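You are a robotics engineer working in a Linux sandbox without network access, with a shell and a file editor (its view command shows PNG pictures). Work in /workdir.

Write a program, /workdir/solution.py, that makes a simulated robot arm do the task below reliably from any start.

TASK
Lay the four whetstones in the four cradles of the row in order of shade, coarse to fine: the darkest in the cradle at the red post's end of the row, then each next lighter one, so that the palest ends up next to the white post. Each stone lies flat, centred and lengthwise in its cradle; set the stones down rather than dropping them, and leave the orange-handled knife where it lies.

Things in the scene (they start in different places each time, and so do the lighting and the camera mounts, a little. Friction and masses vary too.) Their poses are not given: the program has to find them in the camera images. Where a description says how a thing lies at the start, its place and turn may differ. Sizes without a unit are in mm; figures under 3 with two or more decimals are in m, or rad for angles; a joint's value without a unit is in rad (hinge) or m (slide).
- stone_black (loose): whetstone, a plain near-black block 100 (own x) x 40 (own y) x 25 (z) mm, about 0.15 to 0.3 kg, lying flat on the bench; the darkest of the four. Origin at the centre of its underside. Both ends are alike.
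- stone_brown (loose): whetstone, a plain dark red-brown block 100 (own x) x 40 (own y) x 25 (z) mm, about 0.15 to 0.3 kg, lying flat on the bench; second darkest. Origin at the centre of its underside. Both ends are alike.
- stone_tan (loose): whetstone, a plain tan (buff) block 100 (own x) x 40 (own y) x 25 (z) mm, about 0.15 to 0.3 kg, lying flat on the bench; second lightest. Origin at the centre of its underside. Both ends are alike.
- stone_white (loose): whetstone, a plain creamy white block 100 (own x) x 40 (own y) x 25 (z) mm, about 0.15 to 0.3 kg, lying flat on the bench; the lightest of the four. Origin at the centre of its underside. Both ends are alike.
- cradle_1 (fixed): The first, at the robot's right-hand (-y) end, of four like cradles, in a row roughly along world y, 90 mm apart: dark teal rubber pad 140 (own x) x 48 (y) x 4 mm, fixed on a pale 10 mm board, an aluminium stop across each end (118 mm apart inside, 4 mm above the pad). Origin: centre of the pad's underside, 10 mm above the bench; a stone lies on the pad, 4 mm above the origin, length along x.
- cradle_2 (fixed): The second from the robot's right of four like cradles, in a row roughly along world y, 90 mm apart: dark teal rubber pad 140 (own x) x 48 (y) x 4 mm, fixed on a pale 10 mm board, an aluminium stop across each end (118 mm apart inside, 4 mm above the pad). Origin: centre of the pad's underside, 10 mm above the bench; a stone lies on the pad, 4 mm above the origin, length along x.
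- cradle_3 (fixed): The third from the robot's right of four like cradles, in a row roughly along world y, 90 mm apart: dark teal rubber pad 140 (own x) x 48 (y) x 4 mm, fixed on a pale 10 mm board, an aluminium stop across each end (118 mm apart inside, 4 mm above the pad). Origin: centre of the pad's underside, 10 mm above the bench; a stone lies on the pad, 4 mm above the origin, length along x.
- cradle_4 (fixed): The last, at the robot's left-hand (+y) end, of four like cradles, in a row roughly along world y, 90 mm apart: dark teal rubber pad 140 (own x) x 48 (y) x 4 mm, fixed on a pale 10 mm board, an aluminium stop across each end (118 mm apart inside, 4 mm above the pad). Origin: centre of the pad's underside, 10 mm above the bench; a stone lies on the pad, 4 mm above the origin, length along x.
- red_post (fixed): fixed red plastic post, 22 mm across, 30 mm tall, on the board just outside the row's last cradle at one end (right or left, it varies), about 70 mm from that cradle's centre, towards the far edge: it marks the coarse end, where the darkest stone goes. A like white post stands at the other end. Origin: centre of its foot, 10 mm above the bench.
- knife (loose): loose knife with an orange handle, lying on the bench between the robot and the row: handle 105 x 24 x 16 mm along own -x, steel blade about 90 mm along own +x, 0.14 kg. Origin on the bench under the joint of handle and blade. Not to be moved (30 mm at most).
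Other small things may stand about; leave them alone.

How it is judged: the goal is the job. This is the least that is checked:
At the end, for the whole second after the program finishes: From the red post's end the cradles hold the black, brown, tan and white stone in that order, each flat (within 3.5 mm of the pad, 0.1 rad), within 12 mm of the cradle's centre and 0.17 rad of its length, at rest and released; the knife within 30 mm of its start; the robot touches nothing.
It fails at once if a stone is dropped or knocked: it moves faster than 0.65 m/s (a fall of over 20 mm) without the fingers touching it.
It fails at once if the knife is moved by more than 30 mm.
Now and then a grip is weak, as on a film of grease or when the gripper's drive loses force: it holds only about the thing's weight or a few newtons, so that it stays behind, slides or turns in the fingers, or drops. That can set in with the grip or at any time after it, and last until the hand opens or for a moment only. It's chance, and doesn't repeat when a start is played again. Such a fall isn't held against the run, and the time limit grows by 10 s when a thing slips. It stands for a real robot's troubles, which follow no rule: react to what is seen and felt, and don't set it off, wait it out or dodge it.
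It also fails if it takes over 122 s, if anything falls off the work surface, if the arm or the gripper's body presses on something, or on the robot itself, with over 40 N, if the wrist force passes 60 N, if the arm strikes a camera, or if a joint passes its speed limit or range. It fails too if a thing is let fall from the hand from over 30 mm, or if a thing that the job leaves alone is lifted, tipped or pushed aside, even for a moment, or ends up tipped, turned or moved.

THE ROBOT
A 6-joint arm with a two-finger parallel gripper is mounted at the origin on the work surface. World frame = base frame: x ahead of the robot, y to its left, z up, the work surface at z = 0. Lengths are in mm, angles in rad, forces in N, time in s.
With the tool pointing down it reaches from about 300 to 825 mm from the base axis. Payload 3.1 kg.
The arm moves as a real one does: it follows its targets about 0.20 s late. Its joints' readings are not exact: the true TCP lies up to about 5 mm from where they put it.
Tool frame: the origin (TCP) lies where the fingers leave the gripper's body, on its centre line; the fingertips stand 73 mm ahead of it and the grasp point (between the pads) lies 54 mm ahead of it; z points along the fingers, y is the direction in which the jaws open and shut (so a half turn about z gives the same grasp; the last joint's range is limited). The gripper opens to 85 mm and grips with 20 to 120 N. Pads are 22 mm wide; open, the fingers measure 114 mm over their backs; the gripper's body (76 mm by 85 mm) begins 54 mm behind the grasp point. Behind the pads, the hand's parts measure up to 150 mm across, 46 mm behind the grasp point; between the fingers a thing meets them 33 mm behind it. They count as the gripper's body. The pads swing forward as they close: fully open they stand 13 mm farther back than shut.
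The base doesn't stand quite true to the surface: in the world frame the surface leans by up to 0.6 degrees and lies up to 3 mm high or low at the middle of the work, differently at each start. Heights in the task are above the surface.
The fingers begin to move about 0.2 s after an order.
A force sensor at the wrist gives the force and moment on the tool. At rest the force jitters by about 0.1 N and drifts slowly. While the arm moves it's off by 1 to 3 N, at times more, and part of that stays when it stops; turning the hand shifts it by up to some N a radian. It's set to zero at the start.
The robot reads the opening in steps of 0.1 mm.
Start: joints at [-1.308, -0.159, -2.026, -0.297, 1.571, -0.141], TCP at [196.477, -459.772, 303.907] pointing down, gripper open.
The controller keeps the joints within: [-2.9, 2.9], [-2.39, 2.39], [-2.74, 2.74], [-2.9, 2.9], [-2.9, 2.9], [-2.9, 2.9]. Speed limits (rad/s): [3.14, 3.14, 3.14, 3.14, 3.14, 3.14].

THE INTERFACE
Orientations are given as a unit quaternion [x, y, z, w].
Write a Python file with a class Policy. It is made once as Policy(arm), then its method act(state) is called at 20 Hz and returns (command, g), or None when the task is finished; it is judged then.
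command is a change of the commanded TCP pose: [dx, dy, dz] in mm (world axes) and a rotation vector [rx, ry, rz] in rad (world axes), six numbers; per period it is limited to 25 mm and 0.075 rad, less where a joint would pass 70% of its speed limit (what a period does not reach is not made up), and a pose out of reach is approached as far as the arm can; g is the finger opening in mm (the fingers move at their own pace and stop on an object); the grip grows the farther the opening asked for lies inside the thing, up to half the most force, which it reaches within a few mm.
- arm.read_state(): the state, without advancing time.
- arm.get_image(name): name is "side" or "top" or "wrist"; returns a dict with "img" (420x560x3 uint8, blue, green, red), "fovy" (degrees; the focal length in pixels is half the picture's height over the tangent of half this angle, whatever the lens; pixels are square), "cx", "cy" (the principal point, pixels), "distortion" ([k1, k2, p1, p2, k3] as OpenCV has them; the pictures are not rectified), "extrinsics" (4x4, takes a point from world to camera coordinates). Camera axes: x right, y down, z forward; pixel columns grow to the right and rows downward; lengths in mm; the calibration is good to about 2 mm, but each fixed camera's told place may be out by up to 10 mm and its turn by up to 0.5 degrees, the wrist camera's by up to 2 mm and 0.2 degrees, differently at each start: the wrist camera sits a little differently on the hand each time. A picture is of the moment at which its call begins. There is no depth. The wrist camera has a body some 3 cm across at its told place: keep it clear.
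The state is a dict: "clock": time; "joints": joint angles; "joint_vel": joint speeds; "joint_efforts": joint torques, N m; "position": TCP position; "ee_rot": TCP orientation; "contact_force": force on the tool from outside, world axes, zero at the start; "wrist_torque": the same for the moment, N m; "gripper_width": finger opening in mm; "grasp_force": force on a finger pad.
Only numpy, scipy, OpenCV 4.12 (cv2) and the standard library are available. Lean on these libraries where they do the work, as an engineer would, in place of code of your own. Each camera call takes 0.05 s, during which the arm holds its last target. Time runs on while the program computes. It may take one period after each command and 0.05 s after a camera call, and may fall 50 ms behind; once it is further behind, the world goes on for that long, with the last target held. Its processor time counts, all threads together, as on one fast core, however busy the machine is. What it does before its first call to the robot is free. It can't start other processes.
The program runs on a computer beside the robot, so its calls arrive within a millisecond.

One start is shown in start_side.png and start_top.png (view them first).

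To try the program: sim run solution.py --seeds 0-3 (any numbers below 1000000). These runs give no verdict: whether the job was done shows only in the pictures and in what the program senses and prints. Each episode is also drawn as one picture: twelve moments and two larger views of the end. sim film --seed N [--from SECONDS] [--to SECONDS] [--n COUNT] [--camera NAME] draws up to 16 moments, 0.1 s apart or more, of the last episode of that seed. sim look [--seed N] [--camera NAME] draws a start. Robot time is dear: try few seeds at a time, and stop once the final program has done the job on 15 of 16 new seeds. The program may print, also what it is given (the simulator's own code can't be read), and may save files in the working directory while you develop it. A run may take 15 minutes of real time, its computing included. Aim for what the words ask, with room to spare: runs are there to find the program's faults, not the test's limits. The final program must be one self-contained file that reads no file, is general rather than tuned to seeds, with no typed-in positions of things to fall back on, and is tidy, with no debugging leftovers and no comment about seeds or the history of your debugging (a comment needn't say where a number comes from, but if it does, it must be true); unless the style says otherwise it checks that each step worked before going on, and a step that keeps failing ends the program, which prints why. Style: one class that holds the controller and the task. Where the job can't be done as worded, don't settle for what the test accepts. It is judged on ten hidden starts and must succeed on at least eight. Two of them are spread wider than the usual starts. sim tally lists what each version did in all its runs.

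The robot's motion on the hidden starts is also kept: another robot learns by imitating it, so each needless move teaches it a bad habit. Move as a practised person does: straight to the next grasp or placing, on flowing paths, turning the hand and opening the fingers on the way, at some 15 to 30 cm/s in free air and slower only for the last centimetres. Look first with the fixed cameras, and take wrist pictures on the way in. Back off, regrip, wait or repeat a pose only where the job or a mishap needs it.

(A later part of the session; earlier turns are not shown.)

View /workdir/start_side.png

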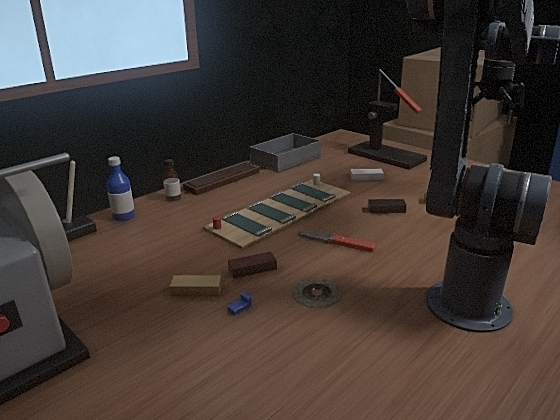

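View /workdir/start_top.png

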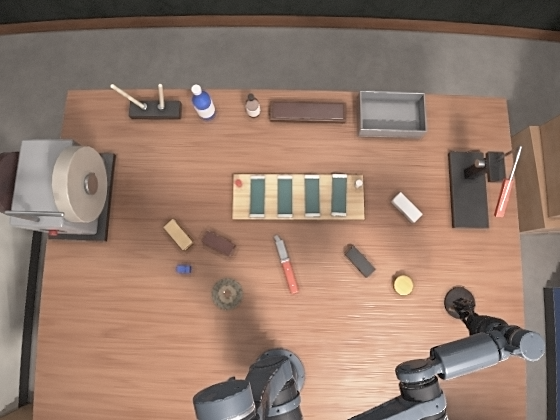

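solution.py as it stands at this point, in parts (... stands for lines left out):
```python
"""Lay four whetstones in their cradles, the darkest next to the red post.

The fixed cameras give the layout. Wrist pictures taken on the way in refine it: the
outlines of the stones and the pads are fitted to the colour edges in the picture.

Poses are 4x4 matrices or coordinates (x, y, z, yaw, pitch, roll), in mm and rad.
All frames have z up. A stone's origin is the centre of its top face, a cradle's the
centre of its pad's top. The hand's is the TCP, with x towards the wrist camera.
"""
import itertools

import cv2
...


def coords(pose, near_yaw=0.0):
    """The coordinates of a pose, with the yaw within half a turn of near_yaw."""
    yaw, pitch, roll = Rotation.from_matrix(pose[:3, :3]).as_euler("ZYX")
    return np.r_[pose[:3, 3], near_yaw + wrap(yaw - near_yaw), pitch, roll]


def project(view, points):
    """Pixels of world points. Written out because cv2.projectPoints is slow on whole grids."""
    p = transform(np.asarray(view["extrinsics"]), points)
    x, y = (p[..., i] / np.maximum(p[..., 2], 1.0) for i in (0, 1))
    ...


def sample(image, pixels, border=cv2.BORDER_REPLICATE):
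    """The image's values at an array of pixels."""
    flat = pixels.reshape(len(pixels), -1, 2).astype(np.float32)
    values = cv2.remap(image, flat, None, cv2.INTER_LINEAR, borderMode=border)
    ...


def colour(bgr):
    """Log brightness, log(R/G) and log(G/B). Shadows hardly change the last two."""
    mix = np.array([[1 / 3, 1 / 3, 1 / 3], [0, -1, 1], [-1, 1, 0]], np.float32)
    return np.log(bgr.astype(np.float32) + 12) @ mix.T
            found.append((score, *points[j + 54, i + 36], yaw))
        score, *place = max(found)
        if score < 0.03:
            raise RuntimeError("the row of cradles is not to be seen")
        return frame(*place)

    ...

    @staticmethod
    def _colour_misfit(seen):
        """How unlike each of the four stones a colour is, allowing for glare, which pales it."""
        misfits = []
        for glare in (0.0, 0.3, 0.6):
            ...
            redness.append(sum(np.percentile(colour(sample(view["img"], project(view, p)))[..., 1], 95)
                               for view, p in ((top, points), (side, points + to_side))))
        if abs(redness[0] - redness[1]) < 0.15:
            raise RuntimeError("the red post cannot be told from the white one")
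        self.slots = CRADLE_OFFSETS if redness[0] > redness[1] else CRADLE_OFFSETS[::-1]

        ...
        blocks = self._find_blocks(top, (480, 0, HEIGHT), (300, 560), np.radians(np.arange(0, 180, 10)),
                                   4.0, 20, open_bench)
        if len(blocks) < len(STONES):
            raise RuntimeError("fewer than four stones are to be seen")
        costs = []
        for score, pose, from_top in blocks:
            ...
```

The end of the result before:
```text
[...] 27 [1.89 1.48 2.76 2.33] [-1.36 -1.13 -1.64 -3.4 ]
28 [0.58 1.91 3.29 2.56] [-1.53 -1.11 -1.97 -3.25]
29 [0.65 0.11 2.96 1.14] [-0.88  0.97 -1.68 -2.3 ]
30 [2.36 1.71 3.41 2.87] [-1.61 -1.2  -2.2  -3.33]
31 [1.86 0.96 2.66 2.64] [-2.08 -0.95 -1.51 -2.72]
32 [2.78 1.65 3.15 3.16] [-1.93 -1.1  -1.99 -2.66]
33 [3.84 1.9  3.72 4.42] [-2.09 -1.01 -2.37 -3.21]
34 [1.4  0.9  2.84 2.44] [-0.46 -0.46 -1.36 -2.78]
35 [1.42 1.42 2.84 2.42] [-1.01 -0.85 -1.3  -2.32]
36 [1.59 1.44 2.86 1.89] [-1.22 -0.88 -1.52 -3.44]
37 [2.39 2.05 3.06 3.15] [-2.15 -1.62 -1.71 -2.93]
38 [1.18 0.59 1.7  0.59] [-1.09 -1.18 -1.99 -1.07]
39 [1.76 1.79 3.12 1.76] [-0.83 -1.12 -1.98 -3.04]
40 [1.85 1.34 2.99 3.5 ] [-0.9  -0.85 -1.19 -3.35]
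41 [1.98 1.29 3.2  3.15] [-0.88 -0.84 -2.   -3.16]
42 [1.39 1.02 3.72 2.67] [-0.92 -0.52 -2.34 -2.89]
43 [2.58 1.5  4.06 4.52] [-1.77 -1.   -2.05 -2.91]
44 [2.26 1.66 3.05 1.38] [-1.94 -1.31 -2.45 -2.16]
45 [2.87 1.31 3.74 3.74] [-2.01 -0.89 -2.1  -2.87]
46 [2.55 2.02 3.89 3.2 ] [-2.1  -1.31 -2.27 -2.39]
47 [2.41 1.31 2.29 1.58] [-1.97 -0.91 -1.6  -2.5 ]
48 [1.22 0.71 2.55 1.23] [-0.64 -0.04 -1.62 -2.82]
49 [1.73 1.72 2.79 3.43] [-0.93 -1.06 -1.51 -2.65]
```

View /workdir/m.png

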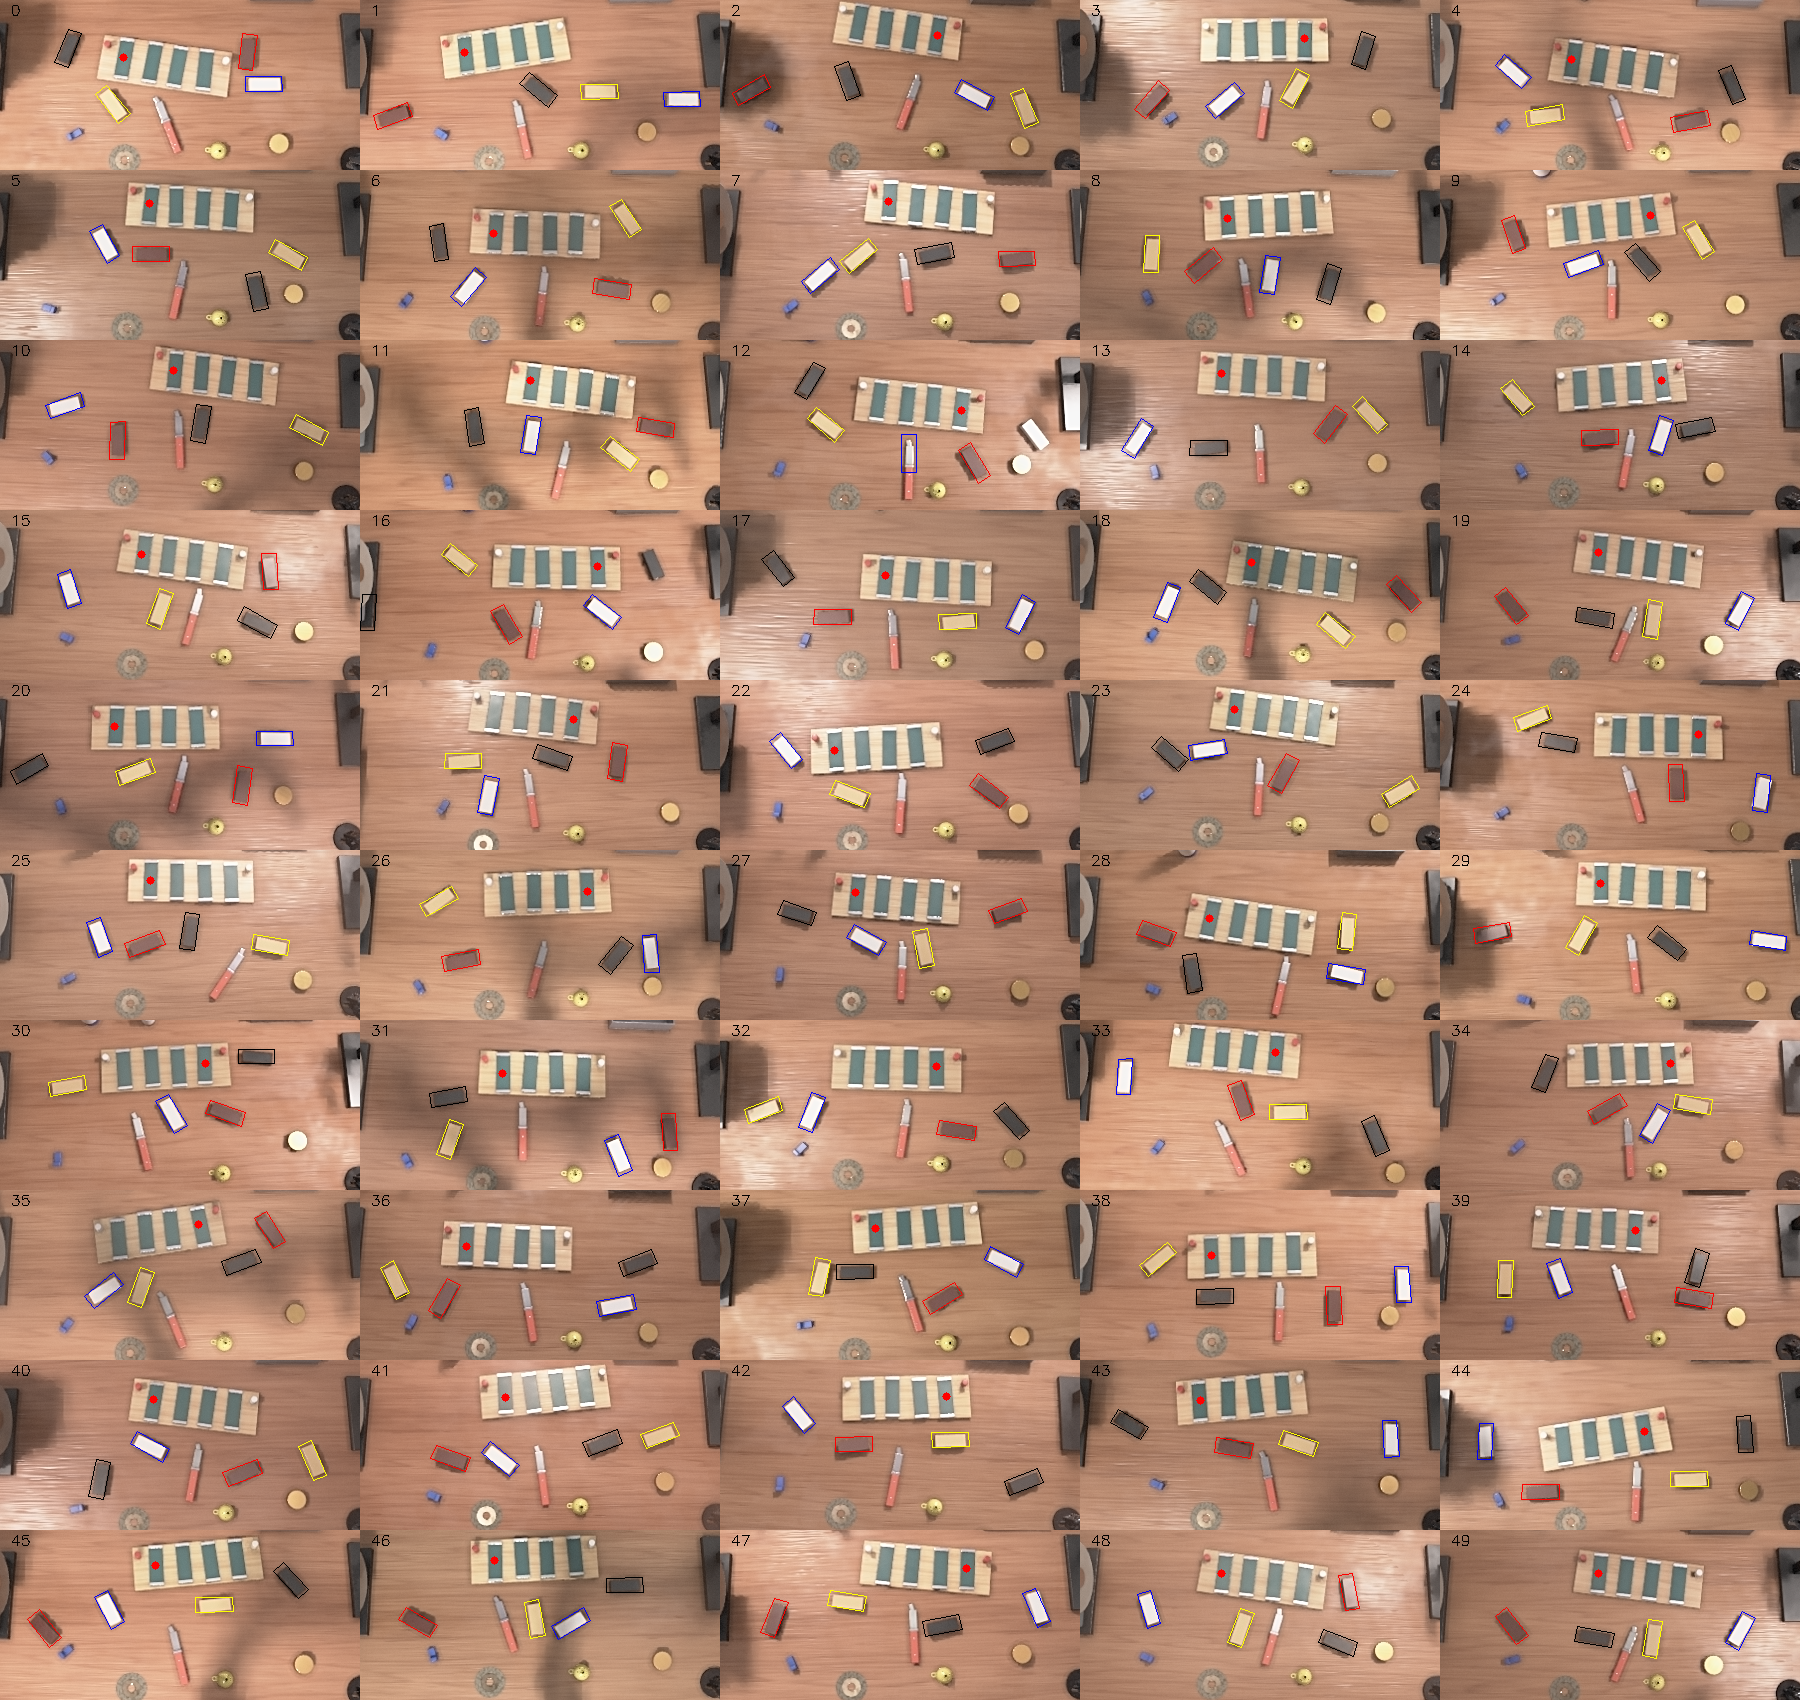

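```bash
cd /workdir; cat > solution.py <<'E'
"""Lay four whetstones in their cradles, the darkest next to the red post.

The fixed cameras give the layout. Wrist pictures taken on the way in refine it: the
outlines of the stones and the pads are fitted to the colour edges in the picture.
Each stone is lowered until the wrist feels the pad, and is checked once it is let go.

Poses are 4x4 matrices or coordinates (x, y, z, yaw, pitch, roll), in mm and rad.
All frames have z up. A stone's origin is the centre of its top face, a cradle's the
centre of its pad's top. The hand's is the TCP, with x towards the wrist camera.
"""
import functools
import itertools

import cv2
import numpy as np
from scipy.optimize import least_squares, linear_sum_assignment
from scipy.spatial.transform import Rotation

# The things
NAMES = ("black", "brown", "tan", "white")
LENGTH, WIDTH, HEIGHT = 100.0, 40.0, 25.0
PAD_LENGTH, PAD_WIDTH, PAD_TOP, STOP_HEIGHT = 118.0, 48.0, 14.0, 4.0
CRADLE_OFFSETS = (np.arange(4) - 1.5) * 90.0

# Colours are (log brightness, log(R/G), log(G/B))
STONE_COLOURS = np.array([[4.4, 0.05, 0.02], [4.6, 0.31, 0.06], [5.2, 0.13, 0.23], [5.4, 0.02, 0.01]])
STONE_SPREADS = np.array([[0.3, 0.04, 0.03], [0.3, 0.06, 0.03], [0.3, 0.04, 0.05], [0.25, 0.03, 0.03]])
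PAD_COLOUR = np.array([4.6, -0.25, 0.0])
HANDLE_REDNESS = 0.45
COLOUR_WEIGHTS = np.array([0.25, 1.0, 1.4], np.float32)

# The robot
PERIOD = 0.05
START = np.array([196.477, -459.772, 303.907, -1.167, 0.0, 0.0])  # the first commanded pose
TOOL_FLIP = np.diag([1.0, -1.0, -1.0])
ARM_OFFSET = 70.0        # of the TCP from the plane of the arm
WRIST_RANGE = 2.8
CAMERA_REACH = 85.0      # from the tool axis to the far side of the wrist camera
SIDE_LIMIT = 510.0       # |y| beyond which the camera is better turned inwards
FINGER_LENGTH = 70.0     # when closed on a stone
OPEN, SHUT = 55.0, 30.0

# The motion
SPEED, RISE_SPEED, SINK_SPEED, CREEP_SPEED = 270.0, 190.0, 140.0, 12.0
ACCELERATION, BRAKING = 900.0, 650.0
TURN_RADIUS = 230.0      # one radian counts as this many mm of travel
GRIP_DEPTH = 17.0        # of the fingertips below a stone's top
VIEW_HEIGHT = 100.0      # of the hand above its grasp on the way to a stone
CARRY_HEIGHT = 46.0      # of a carried stone above the pads
TOUCH_FORCE, BUMP_FORCE = 5.0, 10.0
TRIES = 5


def frame(x=0.0, y=0.0, z=0.0, yaw=0.0, pitch=0.0, roll=0.0):
    pose = np.eye(4)
    pose[:3, :3] = Rotation.from_euler("ZYX", [yaw, pitch, roll]).as_matrix()
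    pose[:3, 3] = x, y, z
    return pose


def coords(pose, near_yaw=0.0):
    """The coordinates of a pose, with the yaw within half a turn of near_yaw."""
    yaw, pitch, roll = Rotation.from_matrix(pose[:3, :3]).as_euler("ZYX")
    return np.r_[pose[:3, 3], near_yaw + wrap(yaw - near_yaw), pitch, roll]


def wrap(angle, period=2 * np.pi):
    return (angle + period / 2) % period - period / 2


def span(change):
    """The length of a change of coordinates, level travel or turning, whichever takes longer."""
    return max(np.linalg.norm(change[:2]), TURN_RADIUS * np.linalg.norm(change[3:]), 1e-9)


def transform(pose, points):
    return np.asarray(points) @ pose[:3, :3].T + pose[:3, 3]


def grid(xs, ys, z):
    """Points of a level plane, indexed [y, x]."""
    return np.stack(np.meshgrid(xs, ys, float(z)), -1)[:, :, 0]


def project(view, points):
    """Pixels of world points. Written out because cv2.projectPoints is slow on whole grids."""
    p = transform(np.asarray(view["extrinsics"]), points)
    x, y = (p[..., i] / np.maximum(p[..., 2], 1.0) for i in (0, 1))
    k1, k2, p1, p2, k3 = view["distortion"]
    r2 = np.minimum(x * x + y * y, 2.0)
    radial = 1 + r2 * (k1 + r2 * (k2 + r2 * k3))
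    focal = view["img"].shape[0] / 2 / np.tan(np.radians(view["fovy"]) / 2)
    return np.stack([view["cx"] + focal * (x * radial + 2 * p1 * x * y + p2 * (r2 + 2 * x * x)),
                     view["cy"] + focal * (y * radial + 2 * p2 * x * y + p1 * (r2 + 2 * y * y))], -1)


def sample(image, pixels, border=cv2.BORDER_REPLICATE):
    """The image's values at an array of pixels."""
    flat = pixels.reshape(len(pixels), -1, 2).astype(np.float32)
    values = cv2.remap(image, flat, None, cv2.INTER_LINEAR, borderMode=border)
    return values.reshape(pixels.shape[:-1] + image.shape[2:])


def colour(bgr):
    """Log brightness, log(R/G) and log(G/B). Shadows hardly change the last two."""
    mix = np.array([[1 / 3, 1 / 3, 1 / 3], [0, -1, 1], [-1, 1, 0]], np.float32)
    return np.log(bgr.astype(np.float32) + 12) @ mix.T


def colours_at(view, points):
    return colour(sample(view["img"], project(view, points)))


def outline(length, width, end_height=0.0):
    """A rectangle as short pieces of edge: the points along each piece, and its outward normal."""
    along = np.linspace(-2.5, 2.5, 6)
    points, normals = [], []
    for sign in (1, -1):
        for x in np.linspace(-1, 1, 17) * (length / 2 - 5):
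            points.append(grid(x + along, sign * width / 2, 0)[0])
            normals.append((0, sign, 0))
        for y in np.linspace(-1, 1, 7) * (width / 2 - 6):
            points.append(grid(sign * length / 2, y + along, end_height)[:, 0])
            normals.append((sign, 0, 0))
    return np.array(points), np.array(normals, float)


STONE_CORNERS = np.array(list(itertools.product((-LENGTH / 2, LENGTH / 2), (-WIDTH / 2, WIDTH / 2), (-HEIGHT, 0))))
STONE_OUTLINE = outline(LENGTH, WIDTH)
PAD_OUTLINE = outline(PAD_LENGTH, PAD_WIDTH, STOP_HEIGHT)


class Policy:
    """The task is a generator that yields one command per period."""

    def __init__(self, arm):
        cv2.setNumThreads(1)
        self.arm = arm
        self.state = None
        self.command = START.copy()
        self.velocity = np.zeros(6)
        self.last_step = 0.0
        self.opening = OPEN
        self.clear_height = 0.0   # the hand rises to this before it moves sideways
        self.cradles = []         # pose of each stone's cradle
        self.stones = []          # pose of each stone
        self.blocks = []          # poses of what might be stones in the top view
        self.block_costs = None   # [stone, block]: how badly that block passes for that stone
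        self.unmeasured = []      # the poses that the wrist camera has yet to confirm
        self.disturbed = set()    # stones that may no longer lie flat on the bench
        self.bumps = []           # fingertip places at which a descent was stopped
        self.in_hand = None       # pose of the held stone in the hand's frame
        self.task = self._task()

    def act(self, state):
        self.state = state
        try:
            return next(self.task, None)
        except RuntimeError as reason:
            print(f"Giving up: {reason}.")
            return None

    # ---------------------------------------------------------------------------- the task

    def _task(self):
        self._survey()
        queue = self._plan_order()
        done, tries = [], [0] * len(NAMES)
        while queue:
            i = queue[0]
            tries[i] += 1
            if tries[i] > TRIES:
                raise RuntimeError(f"the {NAMES[i]} stone is not in its cradle after {TRIES} tries")
            trouble = (yield from self._pick(i)) or (yield from self._place(i))
            if trouble:
                print(f"The {NAMES[i]} stone {trouble}.")
                yield from self._find_again(i, done)
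            for k in [i] + done:
                if self._seated(k) == (k in queue):
                    source, destination = (queue, done) if k in queue else (done, queue)
                    source.remove(k)
                    destination.append(k)
        yield from self._move(self.command + (0, 0, 60, 0, 0, 0))
        print("All four stones lie in their cradles.")

    def _plan_order(self):
        """The order with the least travel, which rather does not carry a stone over those laid."""
        places = [coords(cradle) for cradle in self.cradles]

        @functools.cache
        def travel(previous, i):
            start = self.command if previous is None else places[previous]
            grasp = self._choose_grasp(i, start)[0]
            return span(grasp - start) + span(places[i] - grasp)

        @functools.cache
        def crosses(i, k):
            path = np.linspace(self.stones[i][:3, 3], places[i][:3], 20)
            return (abs(transform(np.linalg.inv(self.cradles[k]), path)[:, :2]) < (85, 35)).all(1).any()

        def cost(order):
            return (sum(travel(previous, i) for previous, i in zip((None,) + order, order))
                    + 120 * sum(crosses(i, k) for k, i in itertools.combinations(order, 2)))

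        return list(min(itertools.permutations(range(len(NAMES))), key=cost))

    def _choose_grasp(self, i, start):
        """The hand's coordinates for grasping stone i, and how far along it from its centre that is.

        The grasp is central and needs the least turning, unless the fingers or the camera lack room.
        """
        options = []
        for half_turns, along in itertools.product((0, 1), (0, -10, 10, -20, 20)):
            hand = self.stones[i] @ frame(yaw=half_turns * np.pi) @ frame(along, 0, FINGER_LENGTH - GRIP_DEPTH)
            x, y = hand[:2, 3]
            base_angle = np.arctan2(y, x) - np.arcsin(ARM_OFFSET / np.hypot(x, y))
            grasp = coords(hand, base_angle)
            if abs(grasp[3] - base_angle) > WRIST_RANGE:
                continue
            tips = self._fingertips(hand)
            gaps = [np.linalg.norm(tips - bump, axis=1).min() for bump in self.bumps]
            for k, other in enumerate(self.stones):
                if k != i:
                    outside = abs(transform(np.linalg.inv(other), tips)[:, :2]) - (LENGTH / 2, WIDTH / 2)
                    gaps.append(outside.max(1).min())
            turning = abs(grasp[3] - start[3]) + abs(grasp[3] - coords(self.cradles[i])[3])
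            overhang = abs(y + CAMERA_REACH * np.sin(grasp[3])) - SIDE_LIMIT
            cost = 10 * turning + abs(along) + 3 * max(overhang, 0) + 8 * sum(max(8 - gap, 0) for gap in gaps)
            options.append((cost, grasp, along))
        return min(options, key=lambda option: option[0])[1:]

    @staticmethod
    def _fingertips(hand):
        reach = OPEN / 2 + 5
        return transform(hand, grid([-10, 0, 10], [-reach, reach], -FINGER_LENGTH).reshape(-1, 3))

    def _pick(self, i):
        """Reach for stone i and close on it. Returns what went wrong, if anything."""
        planned, along = self._choose_grasp(i, self.command)

        def grasp():
            stone = self._facing(self.stones[i], planned[3])
            return coords(stone @ frame(along, 0, FINGER_LENGTH - GRIP_DEPTH), planned[3])

        self.opening = OPEN
        if not (yield from self._home_in(grasp, lambda: self._measure_stone(i), VIEW_HEIGHT, GRIP_DEPTH + 8)):
            return "is not where it was thought to be"

        goal, resting = grasp(), self.state["contact_force"][2]
        slow_zone, slow_speed = (30, 20) if i in self.disturbed else (10, 60)
        while abs(self.command[2] - goal[2]) > 0.1 or self.state["position"][2] > goal[2] + 12:
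            yield self._step(goal, slow_zone, slow_speed)
            if self.state["contact_force"][2] - resting > BUMP_FORCE:
                self.bumps += list(self._fingertips(self._hand())[[1, 4]])
                self._stop_sinking()
                return "is hard to get at: a finger met something"

        self.opening = SHUT
        deadline = self.state["clock"] + 1.2
        while self.state["clock"] < deadline and not (self.state["grasp_force"] > 15
                                                      and self.state["gripper_width"] < WIDTH + 2):
            yield self._step(goal)
        self.clear_height = goal[2] + 22
        self.disturbed.add(i)
        if abs(self.state["gripper_width"] - WIDTH) > 3:
            return "was not caught squarely"
        x, _, z, _, pitch, _ = coords(np.linalg.inv(self._hand()) @ self._facing(self.stones[i], goal[3]))
        self.in_hand = frame(x, 0, z, 0, pitch)
        return None

    def _place(self, i):
        """Carry the held stone to its cradle, set it down and check it. Returns what went wrong, if anything."""
        def release():
            return coords(self.cradles[i] @ frame(z=HEIGHT) @ np.linalg.inv(self.in_hand))

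        def look():
            view = self._wrist_view()
            self._measure_held(i, view)
            return self._measure_cradle(i, view)

        def lifted():
            self._measure_held(i, self._wrist_view())

        arrived = yield from self._home_in(release, look, CARRY_HEIGHT, 16, lifted)
        if self._dropped():
            return "slipped out of the fingers"
        if not arrived:
            print(f"The {NAMES[i]} stone's cradle is hard to see: going by the last sighting.")

        goal, resting = release() - (0, 0, 10, 0, 0, 0), self.state["contact_force"][2]
        while self.state["contact_force"][2] - resting < TOUCH_FORCE and self.state["position"][2] > goal[2] + 1:
            yield self._step(goal, 14, CREEP_SPEED)
            if self._dropped():
                return "slipped out of the fingers"
        self._stop_sinking()
        self.stones[i] = self._hand() @ self.in_hand
        yield from self._let_go()

        pose = self._fit(self._wrist_view(), self.stones[i], STONE_OUTLINE, STONE_COLOURS[i],
                         (4, 3, 2, 0.05, 0.02, 0.01), 18)
        if pose is None:
            return "is not seen where it was set down"
        self.stones[i] = pose
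        return None if self._seated(i) else "does not sit well"

    def _let_go(self):
        self.in_hand = None
        self.opening = OPEN
        deadline = self.state["clock"] + 1.5
        while self.state["gripper_width"] < WIDTH + 5:
            if self.state["clock"] > deadline:
                raise RuntimeError("the fingers do not open")
            yield self._step(self.command)
        self.clear_height = self.command[2] + GRIP_DEPTH + 2

    def _dropped(self):
        return self.in_hand is not None and self.state["gripper_width"] < WIDTH - 4

    def _seated(self, i):
        x, y, z, yaw, pitch, roll = coords(np.linalg.inv(self.cradles[i]) @ self.stones[i])
        offsets = abs(np.array([x, y, z - HEIGHT, wrap(yaw, np.pi), pitch, roll]))
        return bool((offsets < (6.5, 6, 8, 0.09, 0.12, 0.15)).all())

    def _find_again(self, i, laid):
        """After a mishap, look down from higher up for stone i and at the laid stones around it."""
        if self.in_hand is not None:
            self.stones[i] = self._hand() @ self.in_hand
            self.stones[i][2, 3] = self.cradles[i][2, 3] + HEIGHT - PAD_TOP
            self.in_hand = None
        elif self.state["gripper_width"] < OPEN - 12:
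            yield from self._let_go()
        self.opening = OPEN
        place = self.stones[i][:3, 3].copy()
        for height in (190, 280):
            lookout = coords(frame(*place, self.command[3]) @ frame(-15, 0, height), self.command[3])
            yield from self._move(lookout)
            view = self._wrist_view()
            if self._search(i, view, place, 0.5 * height):
                break
        else:
            if i in self.disturbed:
                raise RuntimeError(f"the {NAMES[i]} stone cannot be found lying flat")
            self._reject_block(i)
        for k in laid:
            if np.linalg.norm(self.stones[k][:2, 3] - self.stones[i][:2, 3]) < LENGTH + 10:
                self._search(k, view, self.cradles[k][:3, 3] + (0, 0, HEIGHT - PAD_TOP), 40)

    # ---------------------------------------------------------------------------- moving

    def _hand(self):
        pose = frame(*self.state["position"])
        pose[:3, :3] = Rotation.from_quat(self.state["ee_rot"]).as_matrix() @ TOOL_FLIP
        return pose

    @staticmethod
    def _facing(pose, yaw):
        """A stone's pose, turned end for end if that points it more nearly along yaw."""
        return pose if abs(coords(pose, yaw)[3] - yaw) < np.pi / 2 else pose @ frame(yaw=np.pi)

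    def _step(self, goal, slow_zone=0.0, slow_speed=0.0):
        """One period's command towards goal, at limited speed and acceleration.

        The last slow_zone mm of a descent are made at slow_speed.
        """
        def arrival_speed(distance):
            kick = BRAKING * PERIOD / 2
            return min(np.sqrt(2 * BRAKING * distance + kick ** 2) - kick, distance / PERIOD)

        before = self.command.copy()
        # The period lost to a picture is made up where that keeps within the usual speed.
        late = self.state["clock"] - self.last_step > 1.5 * PERIOD and span(self.velocity) < 0.6 * SPEED
        self.last_step = self.state["clock"]
        for _ in range(1 + int(late)):
            error = goal - self.command
            wanted = error / span(error) * min(SPEED, arrival_speed(span(error)))
            if self.command[2] < self.clear_height:
                wanted[:] = 0
            else:
                self.clear_height = 0.0
            limit = RISE_SPEED
            if error[2] < 0:
                limit = min(SINK_SPEED, slow_speed + arrival_speed(max(-error[2] - slow_zone, 0)))
            wanted[2] = np.sign(error[2]) * min(limit, arrival_speed(abs(error[2])))
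            change = wanted - self.velocity
            most = ACCELERATION * PERIOD
            vertical = np.clip(change[2], -most, most)
            change *= min(1, most / span(change))
            change[2] = vertical
            self.velocity += change
            self.command += self.velocity * PERIOD
        turn = Rotation.from_euler("ZYX", self.command[3:]) * Rotation.from_euler("ZYX", before[3:]).inv()
        return np.r_[self.command[:3] - before[:3], turn.as_rotvec()], self.opening

    def _stop_sinking(self):
        """Take back, on the next step, the part of the descent that the lagging arm has yet to make."""
        self.velocity[:] = 0

    def _move(self, goal):
        """Go to goal, and let the arm catch up."""
        while span(goal - self.command) > 0.5 or abs(goal[2] - self.command[2]) > 0.5:
            yield self._step(goal)
        for _ in range(6):
            yield self._step(goal)

    def _home_in(self, target, look, cruise, gate, lifted=None):
        """Arc over to target() and start down to it, calling look() on the way in to refine it.

        The hand cruises that far above the target, and stays gate above it until a look from straight
        overhead has confirmed it, which returns True. lifted() is called once, just after taking off.
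        """
        start, look_within, failures, stalled = self.command.copy(), 25, 0, 0
        while failures < 3 and not self._dropped():
            goal = target()
            hand = coords(self._hand(), goal[3])
            if lifted and hand[2] > start[2] + 20:
                lifted()
                lifted = None
            elif span(goal - hand) < look_within and not self.clear_height:
                overhead, found = span(goal - hand) < 7, look()
                goal = target()
                if found and overhead and span(goal - hand) < 7:
                    return True
                failures += overhead and not found
                look_within = 7

            to_go = span(goal - self.command)
            share_left = min(to_go / span(goal - start), 1)
            level = goal[2] + cruise + share_left * max(start[2] - goal[2] - cruise, 0)
            waypoint = goal.copy()
            waypoint[2] = max(min(level, goal[2] + gate + cruise * to_go / 40), self.clear_height + 1)
            stalled = stalled + 1 if to_go < 1 else 0
            if stalled > 15:
                # The arm has not made all that was commanded: carry on from where it is.
                self.command, stalled, failures = hand, 0, failures + 1
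            yield self._step(waypoint)
        return False

    # ---------------------------------------------------------------------------- the fixed cameras

    def _survey(self):
        """Find the row, its red end and the stones."""
        top, side = self.arm.get_image("top"), self.arm.get_image("side")
        row = self._find_row(top)
        to_side = self._find_row(side)[:3, 3] - row[:3, 3]

        redness = []
        for end in (-1, 1):
            points = transform(row, grid(np.arange(10, 70, 3), end * np.arange(172, 205, 3), 20))
            redness.append(np.percentile(colours_at(top, points)[..., 1], 95)
                           + np.percentile(colours_at(side, points + to_side)[..., 1], 95))
        if abs(redness[0] - redness[1]) < 0.1:
            raise RuntimeError("the red post cannot be told from the white one")
        offsets = CRADLE_OFFSETS if redness[0] > redness[1] else CRADLE_OFFSETS[::-1]
        self.cradles = [row @ frame(y=offset) for offset in offsets]

        def open_bench(points):
            on_board = (abs(transform(np.linalg.inv(row), points)[..., :2]) < (85, 215)).all(-1)
            radius = np.hypot(points[..., 0], points[..., 1])
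            return ~on_board & (radius > 290) & (radius < 820)

        blocks = self._find_blocks(top, (480, 0, HEIGHT), (300, 530), np.radians(np.arange(0, 180, 10)),
                                   4.0, 20, open_bench)
        handles = [np.linalg.inv(pose) for _, pose, shade in blocks if shade[1] > HANDLE_REDNESS]
        costs = []
        for score, pose, from_top in blocks:
            # The cameras disagree a little, so the side view is tried on three lines along the block.
            points = transform(pose, grid(np.linspace(-30, 30, 7), [-18, 0, 18], -5)) + to_side
            side_misfit = self._colour_misfit(np.median(colours_at(side, points), 1)).min(0)
            on_knife = any((abs(transform(handle, pose[:3, 3])[:2]) < (135, 28)).all() for handle in handles[:1])
            costs.append(1.5 * self._colour_misfit(from_top) + np.minimum(side_misfit, 1.5)
                         - 2 * np.log(score) + 2 * on_knife)
        if len(costs) < len(NAMES):
            raise RuntimeError("fewer than four stones are to be seen")
        self.blocks, self.block_costs = [pose for _, pose, _ in blocks], np.transpose(costs)
        self.unmeasured = self.blocks + self.cradles
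        self.stones = [self.blocks[j] for j in linear_sum_assignment(self.block_costs)[1]]

    def _reject_block(self, i):
        """Stone i is not the block it was taken for: share out the blocks again among the unseen stones."""
        self.block_costs[i, [block is self.stones[i] for block in self.blocks]] += 100
        unseen = [k for k, stone in enumerate(self.stones) if any(stone is pose for pose in self.unmeasured)]
        taken = np.array([all(block is not pose for pose in self.unmeasured) for block in self.blocks])
        for k, j in zip(unseen, linear_sum_assignment(self.block_costs[unseen] + 100 * taken)[1]):
            self.stones[k] = self.blocks[j]

    @staticmethod
    def _find_row(view):
        """Pose of the middle of the row of cradles, from its four teal stripes."""
        step, half_x, half_y = 4.0, 36, 54
        points = grid(np.arange(300, 920, step), np.arange(-540, 540, step), PAD_TOP)
        teal = np.clip(-colours_at(view, points)[..., 1], -0.15, 0.15)
        window = grid(np.arange(-half_x, half_x + 1) * step, np.arange(-half_y, half_y + 1) * step, 0)
        found = []
        for yaw in np.radians(np.arange(-30, 31, 2)):
            p = transform(frame(yaw=-yaw), window)
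            inside = (abs(p[..., 0]) < PAD_LENGTH / 2) & (abs(p[..., 1]) < 195)
            pads = inside & (abs(p[..., 1, None] - CRADLE_OFFSETS).min(-1) < PAD_WIDTH / 2)
            wood = inside & ~pads
            kernel = (pads / pads.sum() - wood / wood.sum()).astype(np.float32)
            _, score, _, (i, j) = cv2.minMaxLoc(cv2.matchTemplate(teal, kernel, cv2.TM_CCORR))
            found.append((score, *points[j + half_y, i + half_x], yaw))
        score, *place = max(found)
        if score < 0.03:
            raise RuntimeError("the row of cradles is not to be seen")
        return frame(*place)

    @staticmethod
    def _find_blocks(view, centre, within, yaws, step, count, allowed=None):
        """The best stone-sized, evenly coloured level rectangles around centre: (score, pose, colour)."""
        reach = np.asarray(within) + LENGTH / 2 + 14
        points = grid(*(np.arange(-r, r, step) for r in reach), 0) + centre
        colours = colours_at(view, points)
        plan = colours * COLOUR_WEIGHTS
        plan = np.dstack([plan, (plan * plan).sum(-1)])
        rows, columns = plan.shape[:2]
        long, wide = (int(size / step) // 2 * 2 + 1 for size in (LENGTH - 16, WIDTH - 14))
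        sum_colours = np.array([[1.0, 1.0, 1.0, 0.0]])
        scores = []
        for yaw in yaws:
            c, s = abs(np.cos(yaw)), abs(np.sin(yaw))
            size = int(columns * c + rows * s), int(columns * s + rows * c)
            turn = cv2.getRotationMatrix2D(((columns - 1) / 2, (rows - 1) / 2), np.degrees(yaw), 1)
            turn[:, 2] += (size[0] - columns) / 2, (size[1] - rows) / 2
            turned = cv2.warpAffine(plan, turn, size, borderMode=cv2.BORDER_REPLICATE)
            face = cv2.blur(turned, (long, wide))
            variance = face[..., 3] - cv2.transform(face * face, sum_colours)
            contrasts = []
            for axis, strip, offset in ((0, (long, 1), WIDTH / 2 + 5), (1, (1, wide), LENGTH / 2 + 5)):
                beside = cv2.blur(turned, strip)
                for sign in (1, -1):
                    change = np.roll(beside, sign * round(offset / step), axis) - face
                    contrasts.append(np.sqrt(cv2.transform(change * change, sum_colours)))
            contrast = 0.6 * np.min(contrasts, 0) + 0.4 * np.mean(contrasts, 0)
            score = contrast / (np.sqrt(np.maximum(variance, 0)) + 0.04)
            scores.append(cv2.warpAffine(score, turn, (columns, rows),
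                                         flags=cv2.INTER_LINEAR | cv2.WARP_INVERSE_MAP))
        scores = np.array(scores)
        best = scores.max(0) * (abs(points - centre)[..., :2] <= within).all(-1)
        if allowed is not None:
            best *= allowed(points)
        blocks = []
        for _ in range(count):
            _, score, _, (i, j) = cv2.minMaxLoc(best)
            if score < 0.5:
                break
            shade = colours[j - 2:j + 3, i - 2:i + 3].mean((0, 1))
            blocks.append((score, frame(*points[j, i], yaws[scores[:, j, i].argmax()]), shade))
            cv2.circle(best, (i, j), int(36 / step), 0, -1)
        return blocks

    @staticmethod
    def _colour_misfit(seen):
        """How unlike each of the four stones a colour is, allowing for glare, which pales it."""
        misfits = []
        for glare in (0.0, 0.3, 0.6):
            expected = STONE_COLOURS * (1, 1 - glare, 1 - glare) + (glare, 0, 0)
            distance = (((seen[..., None, :] - expected) / STONE_SPREADS) ** 2).sum(-1)
            misfits.append(np.log1p(distance / 4 + glare))
        return np.min(misfits, 0)

    # ---------------------------------------------------------------------------- the wrist camera

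    def _wrist_view(self):
        """A wrist picture, with the hand's pose and a mask of what the fingers leave clear."""
        self.state = self.arm.read_state()
        view = dict(self.arm.get_image("wrist"), hand=self._hand())
        view["clear"] = np.ones(view["img"].shape[:2], np.float32)
        gap = self.state["gripper_width"] / 2
        finger = np.array([(13, gap - 2, -72), (13, gap + 11, -72), (-14, gap - 2, -72), (-14, gap - 2, -20),
                           (16, gap - 8, -20), (20, gap + 20, -45), (24, 75, -15), (-14, 75, -15)])
        for side in (1, -1):
            self._hide(view, transform(view["hand"], finger * (1, side, 1)))
        return view

    @staticmethod
    def _hide(view, corners):
        cv2.fillConvexPoly(view["clear"], cv2.convexHull(project(view, corners).astype(np.int32)), 0)

    def _confirm(self, poses, i, pose):
        """Record a measured pose. The top camera's error is much the same for all, so the unseen move with it."""
        if any(poses[i] is other for other in self.unmeasured):
            self.unmeasured = [other for other in self.unmeasured if other is not poses[i]]
            for other in self.unmeasured:
                other[:2, 3] += pose[:2, 3] - poses[i][:2, 3]
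        poses[i] = pose

    def _passes_for(self, i, shade):
        misfit = self._colour_misfit(shade)
        return misfit[i] < min(misfit.min() + 0.7, 1.6)

    def _measure_stone(self, i):
        """Refine the pose of stone i, which lies about below the hand."""
        view, pose = self._wrist_view(), self.stones[i]
        slack = (5, 5, 8, 0.1, 0.003, 0.003)
        if i in self.disturbed:
            slack = (5, 5, 8, 0.1, 0.02, 0.01)
        else:
            yaws = coords(pose)[3] + np.radians([-12, -6, 0, 6, 12])
            blocks = self._find_blocks(view, pose[:3, 3], (35, 35), yaws, 2.5, 1)
            if not blocks or not self._passes_for(i, blocks[0][2]):
                return False
            pose = blocks[0][1]
        pose = self._fit(view, pose, STONE_OUTLINE, STONE_COLOURS[i], slack, 14)
        if pose is not None:
            self._confirm(self.stones, i, pose)
        return pose is not None

    def _search(self, i, view, place, within):
        """Look for stone i around a place on the bench, at any turn, tilted or on top of something."""
        blocks = [block for rise in (3, 18, 33) for block in
                  self._find_blocks(view, place + (0, 0, rise), (within, within),
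                                    np.radians(np.arange(0, 180, 10)), 4.0, 6)
                  if self._passes_for(i, block[2])]
        blocks.sort(key=lambda block: 1.5 * self._colour_misfit(block[2])[i] - 2 * np.log(block[0]))
        for _, pose, _ in blocks[:5]:
            pose = self._fit(view, pose, STONE_OUTLINE, STONE_COLOURS[i], (6, 6, 12, 0.1, 0.1, 0.05), 16)
            if pose is not None:
                self._confirm(self.stones, i, pose)
                return True
        return False

    def _measure_held(self, i, view):
        """Follow the held stone, which may have slid or swung between the pads."""
        pose = self._fit(view, view["hand"] @ self.in_hand, STONE_OUTLINE, STONE_COLOURS[i],
                         (5, 1.5, 6, 0.005, 0.15, 0.005), 22)
        if pose is None:
            return
        x, y, z, _, pitch, _ = coords(np.linalg.inv(view["hand"]) @ pose)
        _, _, old_z, _, old_pitch, _ = coords(self.in_hand)
        if abs(z - old_z) < 3 and abs(pitch - old_pitch) < 0.07:
            z, pitch = old_z, old_pitch  # too little to be told from the picture's noise
        self.in_hand = frame(x, y, z, 0, pitch)

    def _measure_cradle(self, i, view):
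        """Refine the pose of cradle i from the part of it that the held stone leaves in view."""
        self._hide(view, transform(view["hand"] @ self.in_hand, STONE_CORNERS * 1.02))
        pose = self._fit(view, self.cradles[i], PAD_OUTLINE, PAD_COLOUR, (8, 8, 3, 0.03, 0.002, 0.002), 36)
        if pose is not None:
            self._confirm(self.cradles, i, pose)
        return pose is not None

    @staticmethod
    def _fit(view, pose, model, shade, slack, search):
        """Fit an outline to the edges at which the colour of its face, roughly shade, ends.

        slack is the uncertainty of the pose along and about its own axes, search the distance in
        pixels over which edges are sought. Chamfers and blur make a face look a little larger or
        smaller, which is fitted too. Returns the pose, or None if the edges do not bear it out.
        """
        points, normals = model
        ends = normals[:, 0] != 0
        slack = np.r_[slack, 0.4]

        def placed(scaled):
            *change, inset = scaled * slack
            return transform(pose @ frame(*change), points - (inset + 0.3) * normals[:, None])

        scaled = np.zeros(7)
        for reach in (search, search // 2, 5):
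            pixels = project(view, placed(scaled))
            tangents = pixels[:, -1] - pixels[:, 0]
            outward = tangents[:, ::-1] * (1, -1) / np.linalg.norm(tangents, axis=1, keepdims=True)
            from_centre = pixels.mean(1) - pixels.mean((0, 1))
            outward *= np.sign((from_centre * outward).sum(1, keepdims=True))

            offsets = np.arange(-reach - 4, reach + 5)
            scans = pixels[:, :, None] + offsets[:, None] * outward[:, None, None]
            profiles = colour(sample(view["img"], scans).mean(1)) * COLOUR_WEIGHTS
            clear = (sample(view["clear"], scans, cv2.BORDER_CONSTANT) > 0.99).all(1)
            inner = profiles[clear & (offsets < -2)]
            if len(inner) < 10:
                return None
            likeness = np.linalg.norm(inner - shade * COLOUR_WEIGHTS, axis=1)
            face = np.median(inner[likeness <= np.percentile(likeness, 40)], 0)
            unlike = 1 - np.exp(-np.linalg.norm(profiles - face, axis=-1) / 0.3)
            rise = np.gradient(cv2.GaussianBlur(unlike, (9, 1), 1.5), axis=1)
            clear = cv2.erode(clear.astype(np.uint8), np.ones((1, 7))) > 0
            rise *= clear * np.exp(-0.5 * (offsets / (1.5 * reach)) ** 2)
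            peak = rise[:, 4:-4].argmax(1) + 4
            before, at, after = (rise[np.arange(len(rise)), peak + i] for i in (-1, 0, 1))
            found = offsets[peak] + np.clip((after - before) / (4 * at - 2 * before - 2 * after + 1e-9), -1, 1)
            edges = pixels.mean(1) + found[:, None] * outward
            use = at > 0.015
            if use.sum() < 6:
                return None

            def misses(scaled):
                return ((project(view, placed(scaled).mean(1)) - edges) * outward).sum(1)

            # The misses are close to linear in the pose, so one Jacobian serves a whole pass.
            miss, noise = misses(scaled), reach / 4
            slope = np.transpose([(misses(scaled + 0.01 * axis) - miss) / 0.01 for axis in np.eye(7)])
            a = np.vstack([slope[use] / noise, np.eye(7)])
            b = np.r_[(miss - slope @ scaled)[use] / noise, np.zeros(7)]
            scaled = least_squares(lambda s: a @ s + b, scaled, lambda s: a.copy(), loss="soft_l1", ftol=1e-3).x

        good, in_view = use & (abs(misses(scaled)) < 2.5), clear[:, reach + 4]
        sides = (ends, normals[:, 1] > 0, normals[:, 1] < 0)
        if any(good[side].sum() < max(1, 0.5 * in_view[side].sum()) for side in sides):
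            return None
        return pose @ frame(*(scaled * slack)[:6])
E
python3 - <<'E'
s=open('/workdir/solution.py').read()
s=s.replace('''    def _stop_sinking(self):
        """Take back, on the next step, the part of the descent that the lagging arm has yet to make."""
        self.velocity[:] = 0
''','''    def _stop_sinking(self):
        """The command that takes back the part of the descent that the lagging arm has yet to make."""
        rise = np.clip(self.state["position"][2] - self.command[2], 0, 20)
        self.command[2] += rise
        self.velocity[:] = 0
        return np.array([0, 0, rise, 0, 0, 0]), self.opening
''').replace("  self._stop_sinking()","  yield self._stop_sinking()")
open('/workdir/solution.py','w').write(s)
E
cat > t1.py <<'E'
from solution import *
import pickle,glob,time
np.set_printoptions(precision=2,suppress=True,linewidth=170)
class Arm:
    def get_image(s,n): return s.d[n]
    def read_state(s): return s.d['state']
def draw(v,pose,model):
    im=v['img'].copy(); im[v['clear']==0,0]=np.minimum(im[v['clear']==0,0],200)+50
    if pose is not None:
        for p in project(v,transform(pose,model[0])): cv2.line(im,tuple((p[0]*16).astype(int)),tuple((p[-3]*16).astype(int)),(0,255,0),1,cv2.LINE_AA,4)
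    return im
if __name__=='__main__':
  for f in sorted(glob.glob('data/h_*')):
    d=pickle.load(open(f,'rb')); a=Arm(); a.d=d; P=Policy(a); t=time.time(); P._survey(); print('survey',time.time()-t,P._plan_order(),time.time()-t)
    for k,(v,st) in enumerate(d['pics']):
        d['wrist']=v; d['state']=st; t=time.time()
        if k<12:
            i=np.argmin([np.linalg.norm(s[:2,3]-d['r'][k//3][:2]) for s in P.stones])
            print(k,NAMES[i],P._measure_stone(i),coords(P.stones[i]),round(time.time()-t,3))
        else:
            i=np.argmin([np.linalg.norm(s[:2,3]-st['position'][:2]) for s in P.cradles]); P.in_hand=frame(z=-53); p0=P.cradles[i]
            v=P._wrist_view(); r=P._fit(v,p0,PAD_OUTLINE,PAD_COLOUR,(8,8,3,.03,.002,.002),36)
            print(k,i,coords(p0),P._measure_cradle(i,v),coords(P.cradles[i]),None if r is None else coords(r))
E
python3 t1.py; sed -i 's/    cv2.circle(im,tuple(project(d\[.top.\],transform(P.row.*/    cv2.circle(im,tuple(project(d["top"],P.cradles[0][:3,3]).astype(int)),4,(0,0,255),-1)/; s/T.append.*/T.append(0)/; /^for X in/d' t3.py; python3 t3.py | awk '{print $1,$2,$3,$4,$5,$6}' | paste - - -
```

```text
survey 0.24059081077575684 [0, 3, 1, 2] 0.27877306938171387
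0 brown True [ 551.57 -278.69   14.81    0.12   -0.      0.  ] 0.015
1 brown True [ 550.38 -280.04   18.66    0.11   -0.      0.  ] 0.012
2 brown True [ 551.66 -279.78   20.89    0.11    0.      0.  ] 0.014
3 black True [ 376.38 -240.3    15.37    1.17    0.     -0.  ] 0.016
4 black True [ 378.59 -241.07   13.84    1.15    0.      0.  ] 0.015
5 black True [ 378.83 -240.72   15.59    1.15    0.      0.  ] 0.014
6 tan True [423.5   81.76  20.37   2.82   0.    -0.  ] 0.015
7 tan True [424.3   79.22  25.27   2.83  -0.    -0.  ] 0.012
8 tan True [425.93  78.45  27.82   2.83  -0.    -0.  ] 0.013
9 white True [478.2  388.4    4.62   0.37  -0.     0.  ] 0.013
10 white True [482.7  383.74  22.49   0.36   0.     0.  ] 0.013
11 white True [483.07 383.76  22.93   0.36   0.     0.  ] 0.012
12 0 [600.98 148.09  14.    -0.14   0.     0.  ] True [613.83 139.37  10.63  -0.1    0.     0.  ] [613.93 139.84  12.95  -0.1    0.     0.  ]
13 0 [613.83 139.37  10.63  -0.1    0.     0.  ] True [612.15 140.93  10.41  -0.08   0.     0.  ] [612.13 141.76   8.08  -0.1   -0.     0.  ]
14 1 [601.3   50.24  14.    -0.14   0.     0.  ] True [602.99  53.74  10.32  -0.1    0.    -0.  ] [605.06  53.51  17.34  -0.1    0.    -0.  ]
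15 2 [590.47 -35.39  14.    -0.14   0.     0.  ] True [589.26 -29.19  12.45  -0.12   0.     0.  ] [588.89 -29.84   6.54  -0.11  -0.     0.  ]
survey 0.2419435977935791 [3, 2, 0, 1] 0.2764005661010742
0 white True [ 440.   -402.82    7.78    2.58    0.     -0.  ] 0.018
1 white True [ 438.38 -405.73   18.38    2.57   -0.     -0.  ] 0.018
2 white True [ 438.3  -405.62   18.59    2.57    0.     -0.  ] 0.018
3 tan True [ 402.36 -111.98   10.56    3.      0.     -0.  ] 0.017
4 tan True [ 406.36 -116.35   20.45    3.     -0.      0.  ] 0.015
5 tan True [ 405.97 -116.4    20.26    3.     -0.     -0.  ] 0.014
6 black True [414.74  71.56  24.13   1.4    0.    -0.  ] 0.014
7 black True [414.48  69.65  21.96   1.39   0.    -0.  ] 0.013
8 black True [414.38  69.94  22.94   1.39   0.    -0.  ] 0.012
9 brown True [452.3  346.93  21.08   0.72  -0.     0.  ] 0.013
10 brown True [451.13 343.19  19.28   0.72   0.     0.  ] 0.013
11 brown True [451.16 343.35  20.68   0.72   0.     0.  ] 0.012
12 0 [626.41  63.19  14.    -0.1    0.     0.  ] True [633.56  56.79  10.75  -0.1    0.     0.  ] [634.11  56.87  13.28  -0.1    0.     0.  ]
13 0 [633.56  56.79  10.75  -0.1    0.     0.  ] False [633.56  56.79  10.75  -0.1    0.     0.  ] [632.32  58.83   8.16  -0.1   -0.     0.  ]
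14 1 [624.15 -32.71  14.    -0.1    0.     0.  ] False [624.15 -32.71  14.    -0.1    0.     0.  ] [624.4  -32.83  18.53  -0.13   0.    -0.  ]
15 2 [ 614.75 -122.22   14.     -0.1     0.      0.  ] False [ 614.75 -122.22   14.     -0.1     0.      0.  ] [ 608.17 -114.92    7.4    -0.14   -0.      0.  ]
0 [2.12 2.17 3. 2.96] [-1.88	1 [1.74 2.08 3.39 1.74] [-1.45	2 [3.33 3.33 3.93 4. ]
3 [4.27 3.32 3.79 4.5 ]	4 [4.4 2.16 4.77 5.08] [-1.7	5 [4.2 4.04 3.51 4.81] [-1.85
6 [2.61 3.05 4.35 3.69] [-0.31	7 [3.75 3.29 4. 3.75] [-1.34	8 [2.95 3.6 4.49 4.26] [-1.22
9 [3.89 2.48 4.06 4.67] [-1.5	10 [3.66 3.24 4.78 3.66] [-0.49	11 [2.18 1.68 2.57 3.71] [-0.97
12 [3.28 2.31 4.12 1.88] [-1.83	13 [3.69 3.41 4.12 3.45] [-1.09	14 [4.04 2.94 4.06 4.04] [-1.76
15 [1.84 1.84 3.88 2.36] [-0.47	16 [3.05 4.45 5.2 3.05] [-0.62	17 [1.29 0.86 3.55 3.13] [-0.77
18 [3.71 2.8 3.52 4.95] [-1.96	19 [2.86 3.85 3.75 4.65] [-0.91	20 [4.73 2.69 4.79 3.89] [-2.05
21 [3.51 3.99 3.93 3.91] [-0.83	22 [3.9 3.53 4.38 4.13] [-1.63	23 [3.23 2.92 3.08 3.5 ]
24 [3.42 3.4 3.72 3.42] [-0.35	25 [2.72 3.16 4. 2.72] [-0.5	26 [3.72 4.25 3.92 4.64] [-1.56
27 [3.07 3.37 4.37 3.07] [-1.2	28 [3. 2.56 4.33 3. ]	29 [2.97 2.31 4.37 3.07] [-1.13
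30 [4.05 3.64 4.89 4.05] [-1.61	31 [3.91 2.98 3.6 4.98] [-1.99	32 [4.94 3.46 4.15 5.36] [-2.05
33 [4.57 3.87 4.88 4.57] [-2.29	34 [3.26 2.51 4.31 3.46] [-0.36	35 [3.27 3.44 3.74 4.48] [-0.79
36 [3.37 3.38 4.5 3.77] [-1.2	37 [4.23 4.1 3.39 4.6 ]	38 [2.29 2.28 4.32 2.28] [-1.1
39 [1.78 3.44 4.81 1.78] [-0.99	40 [3.57 3.04 4.13 3.57] [-0.93	41 [3.88 3.11 3.5 3.88] [-1.05
42 [3.61 2.96 4.96 3.61] [-1.	43 [4.79 3.52 5.25 4.79] [-1.97	44 [4.17 3.8 4.69 3.37] [-2.14
45 [4.68 1.89 4.55 5.43] [-1.9	46 [4.68 3.87 3.93 4.84] [-2.11	47 [4.3 3.27 4.22 3.89] [-2.02
48 [1.86 1.86 3.87 2.28] [-0.43	49 [2.96 3.84 3.68 4.63] [-0.88
```

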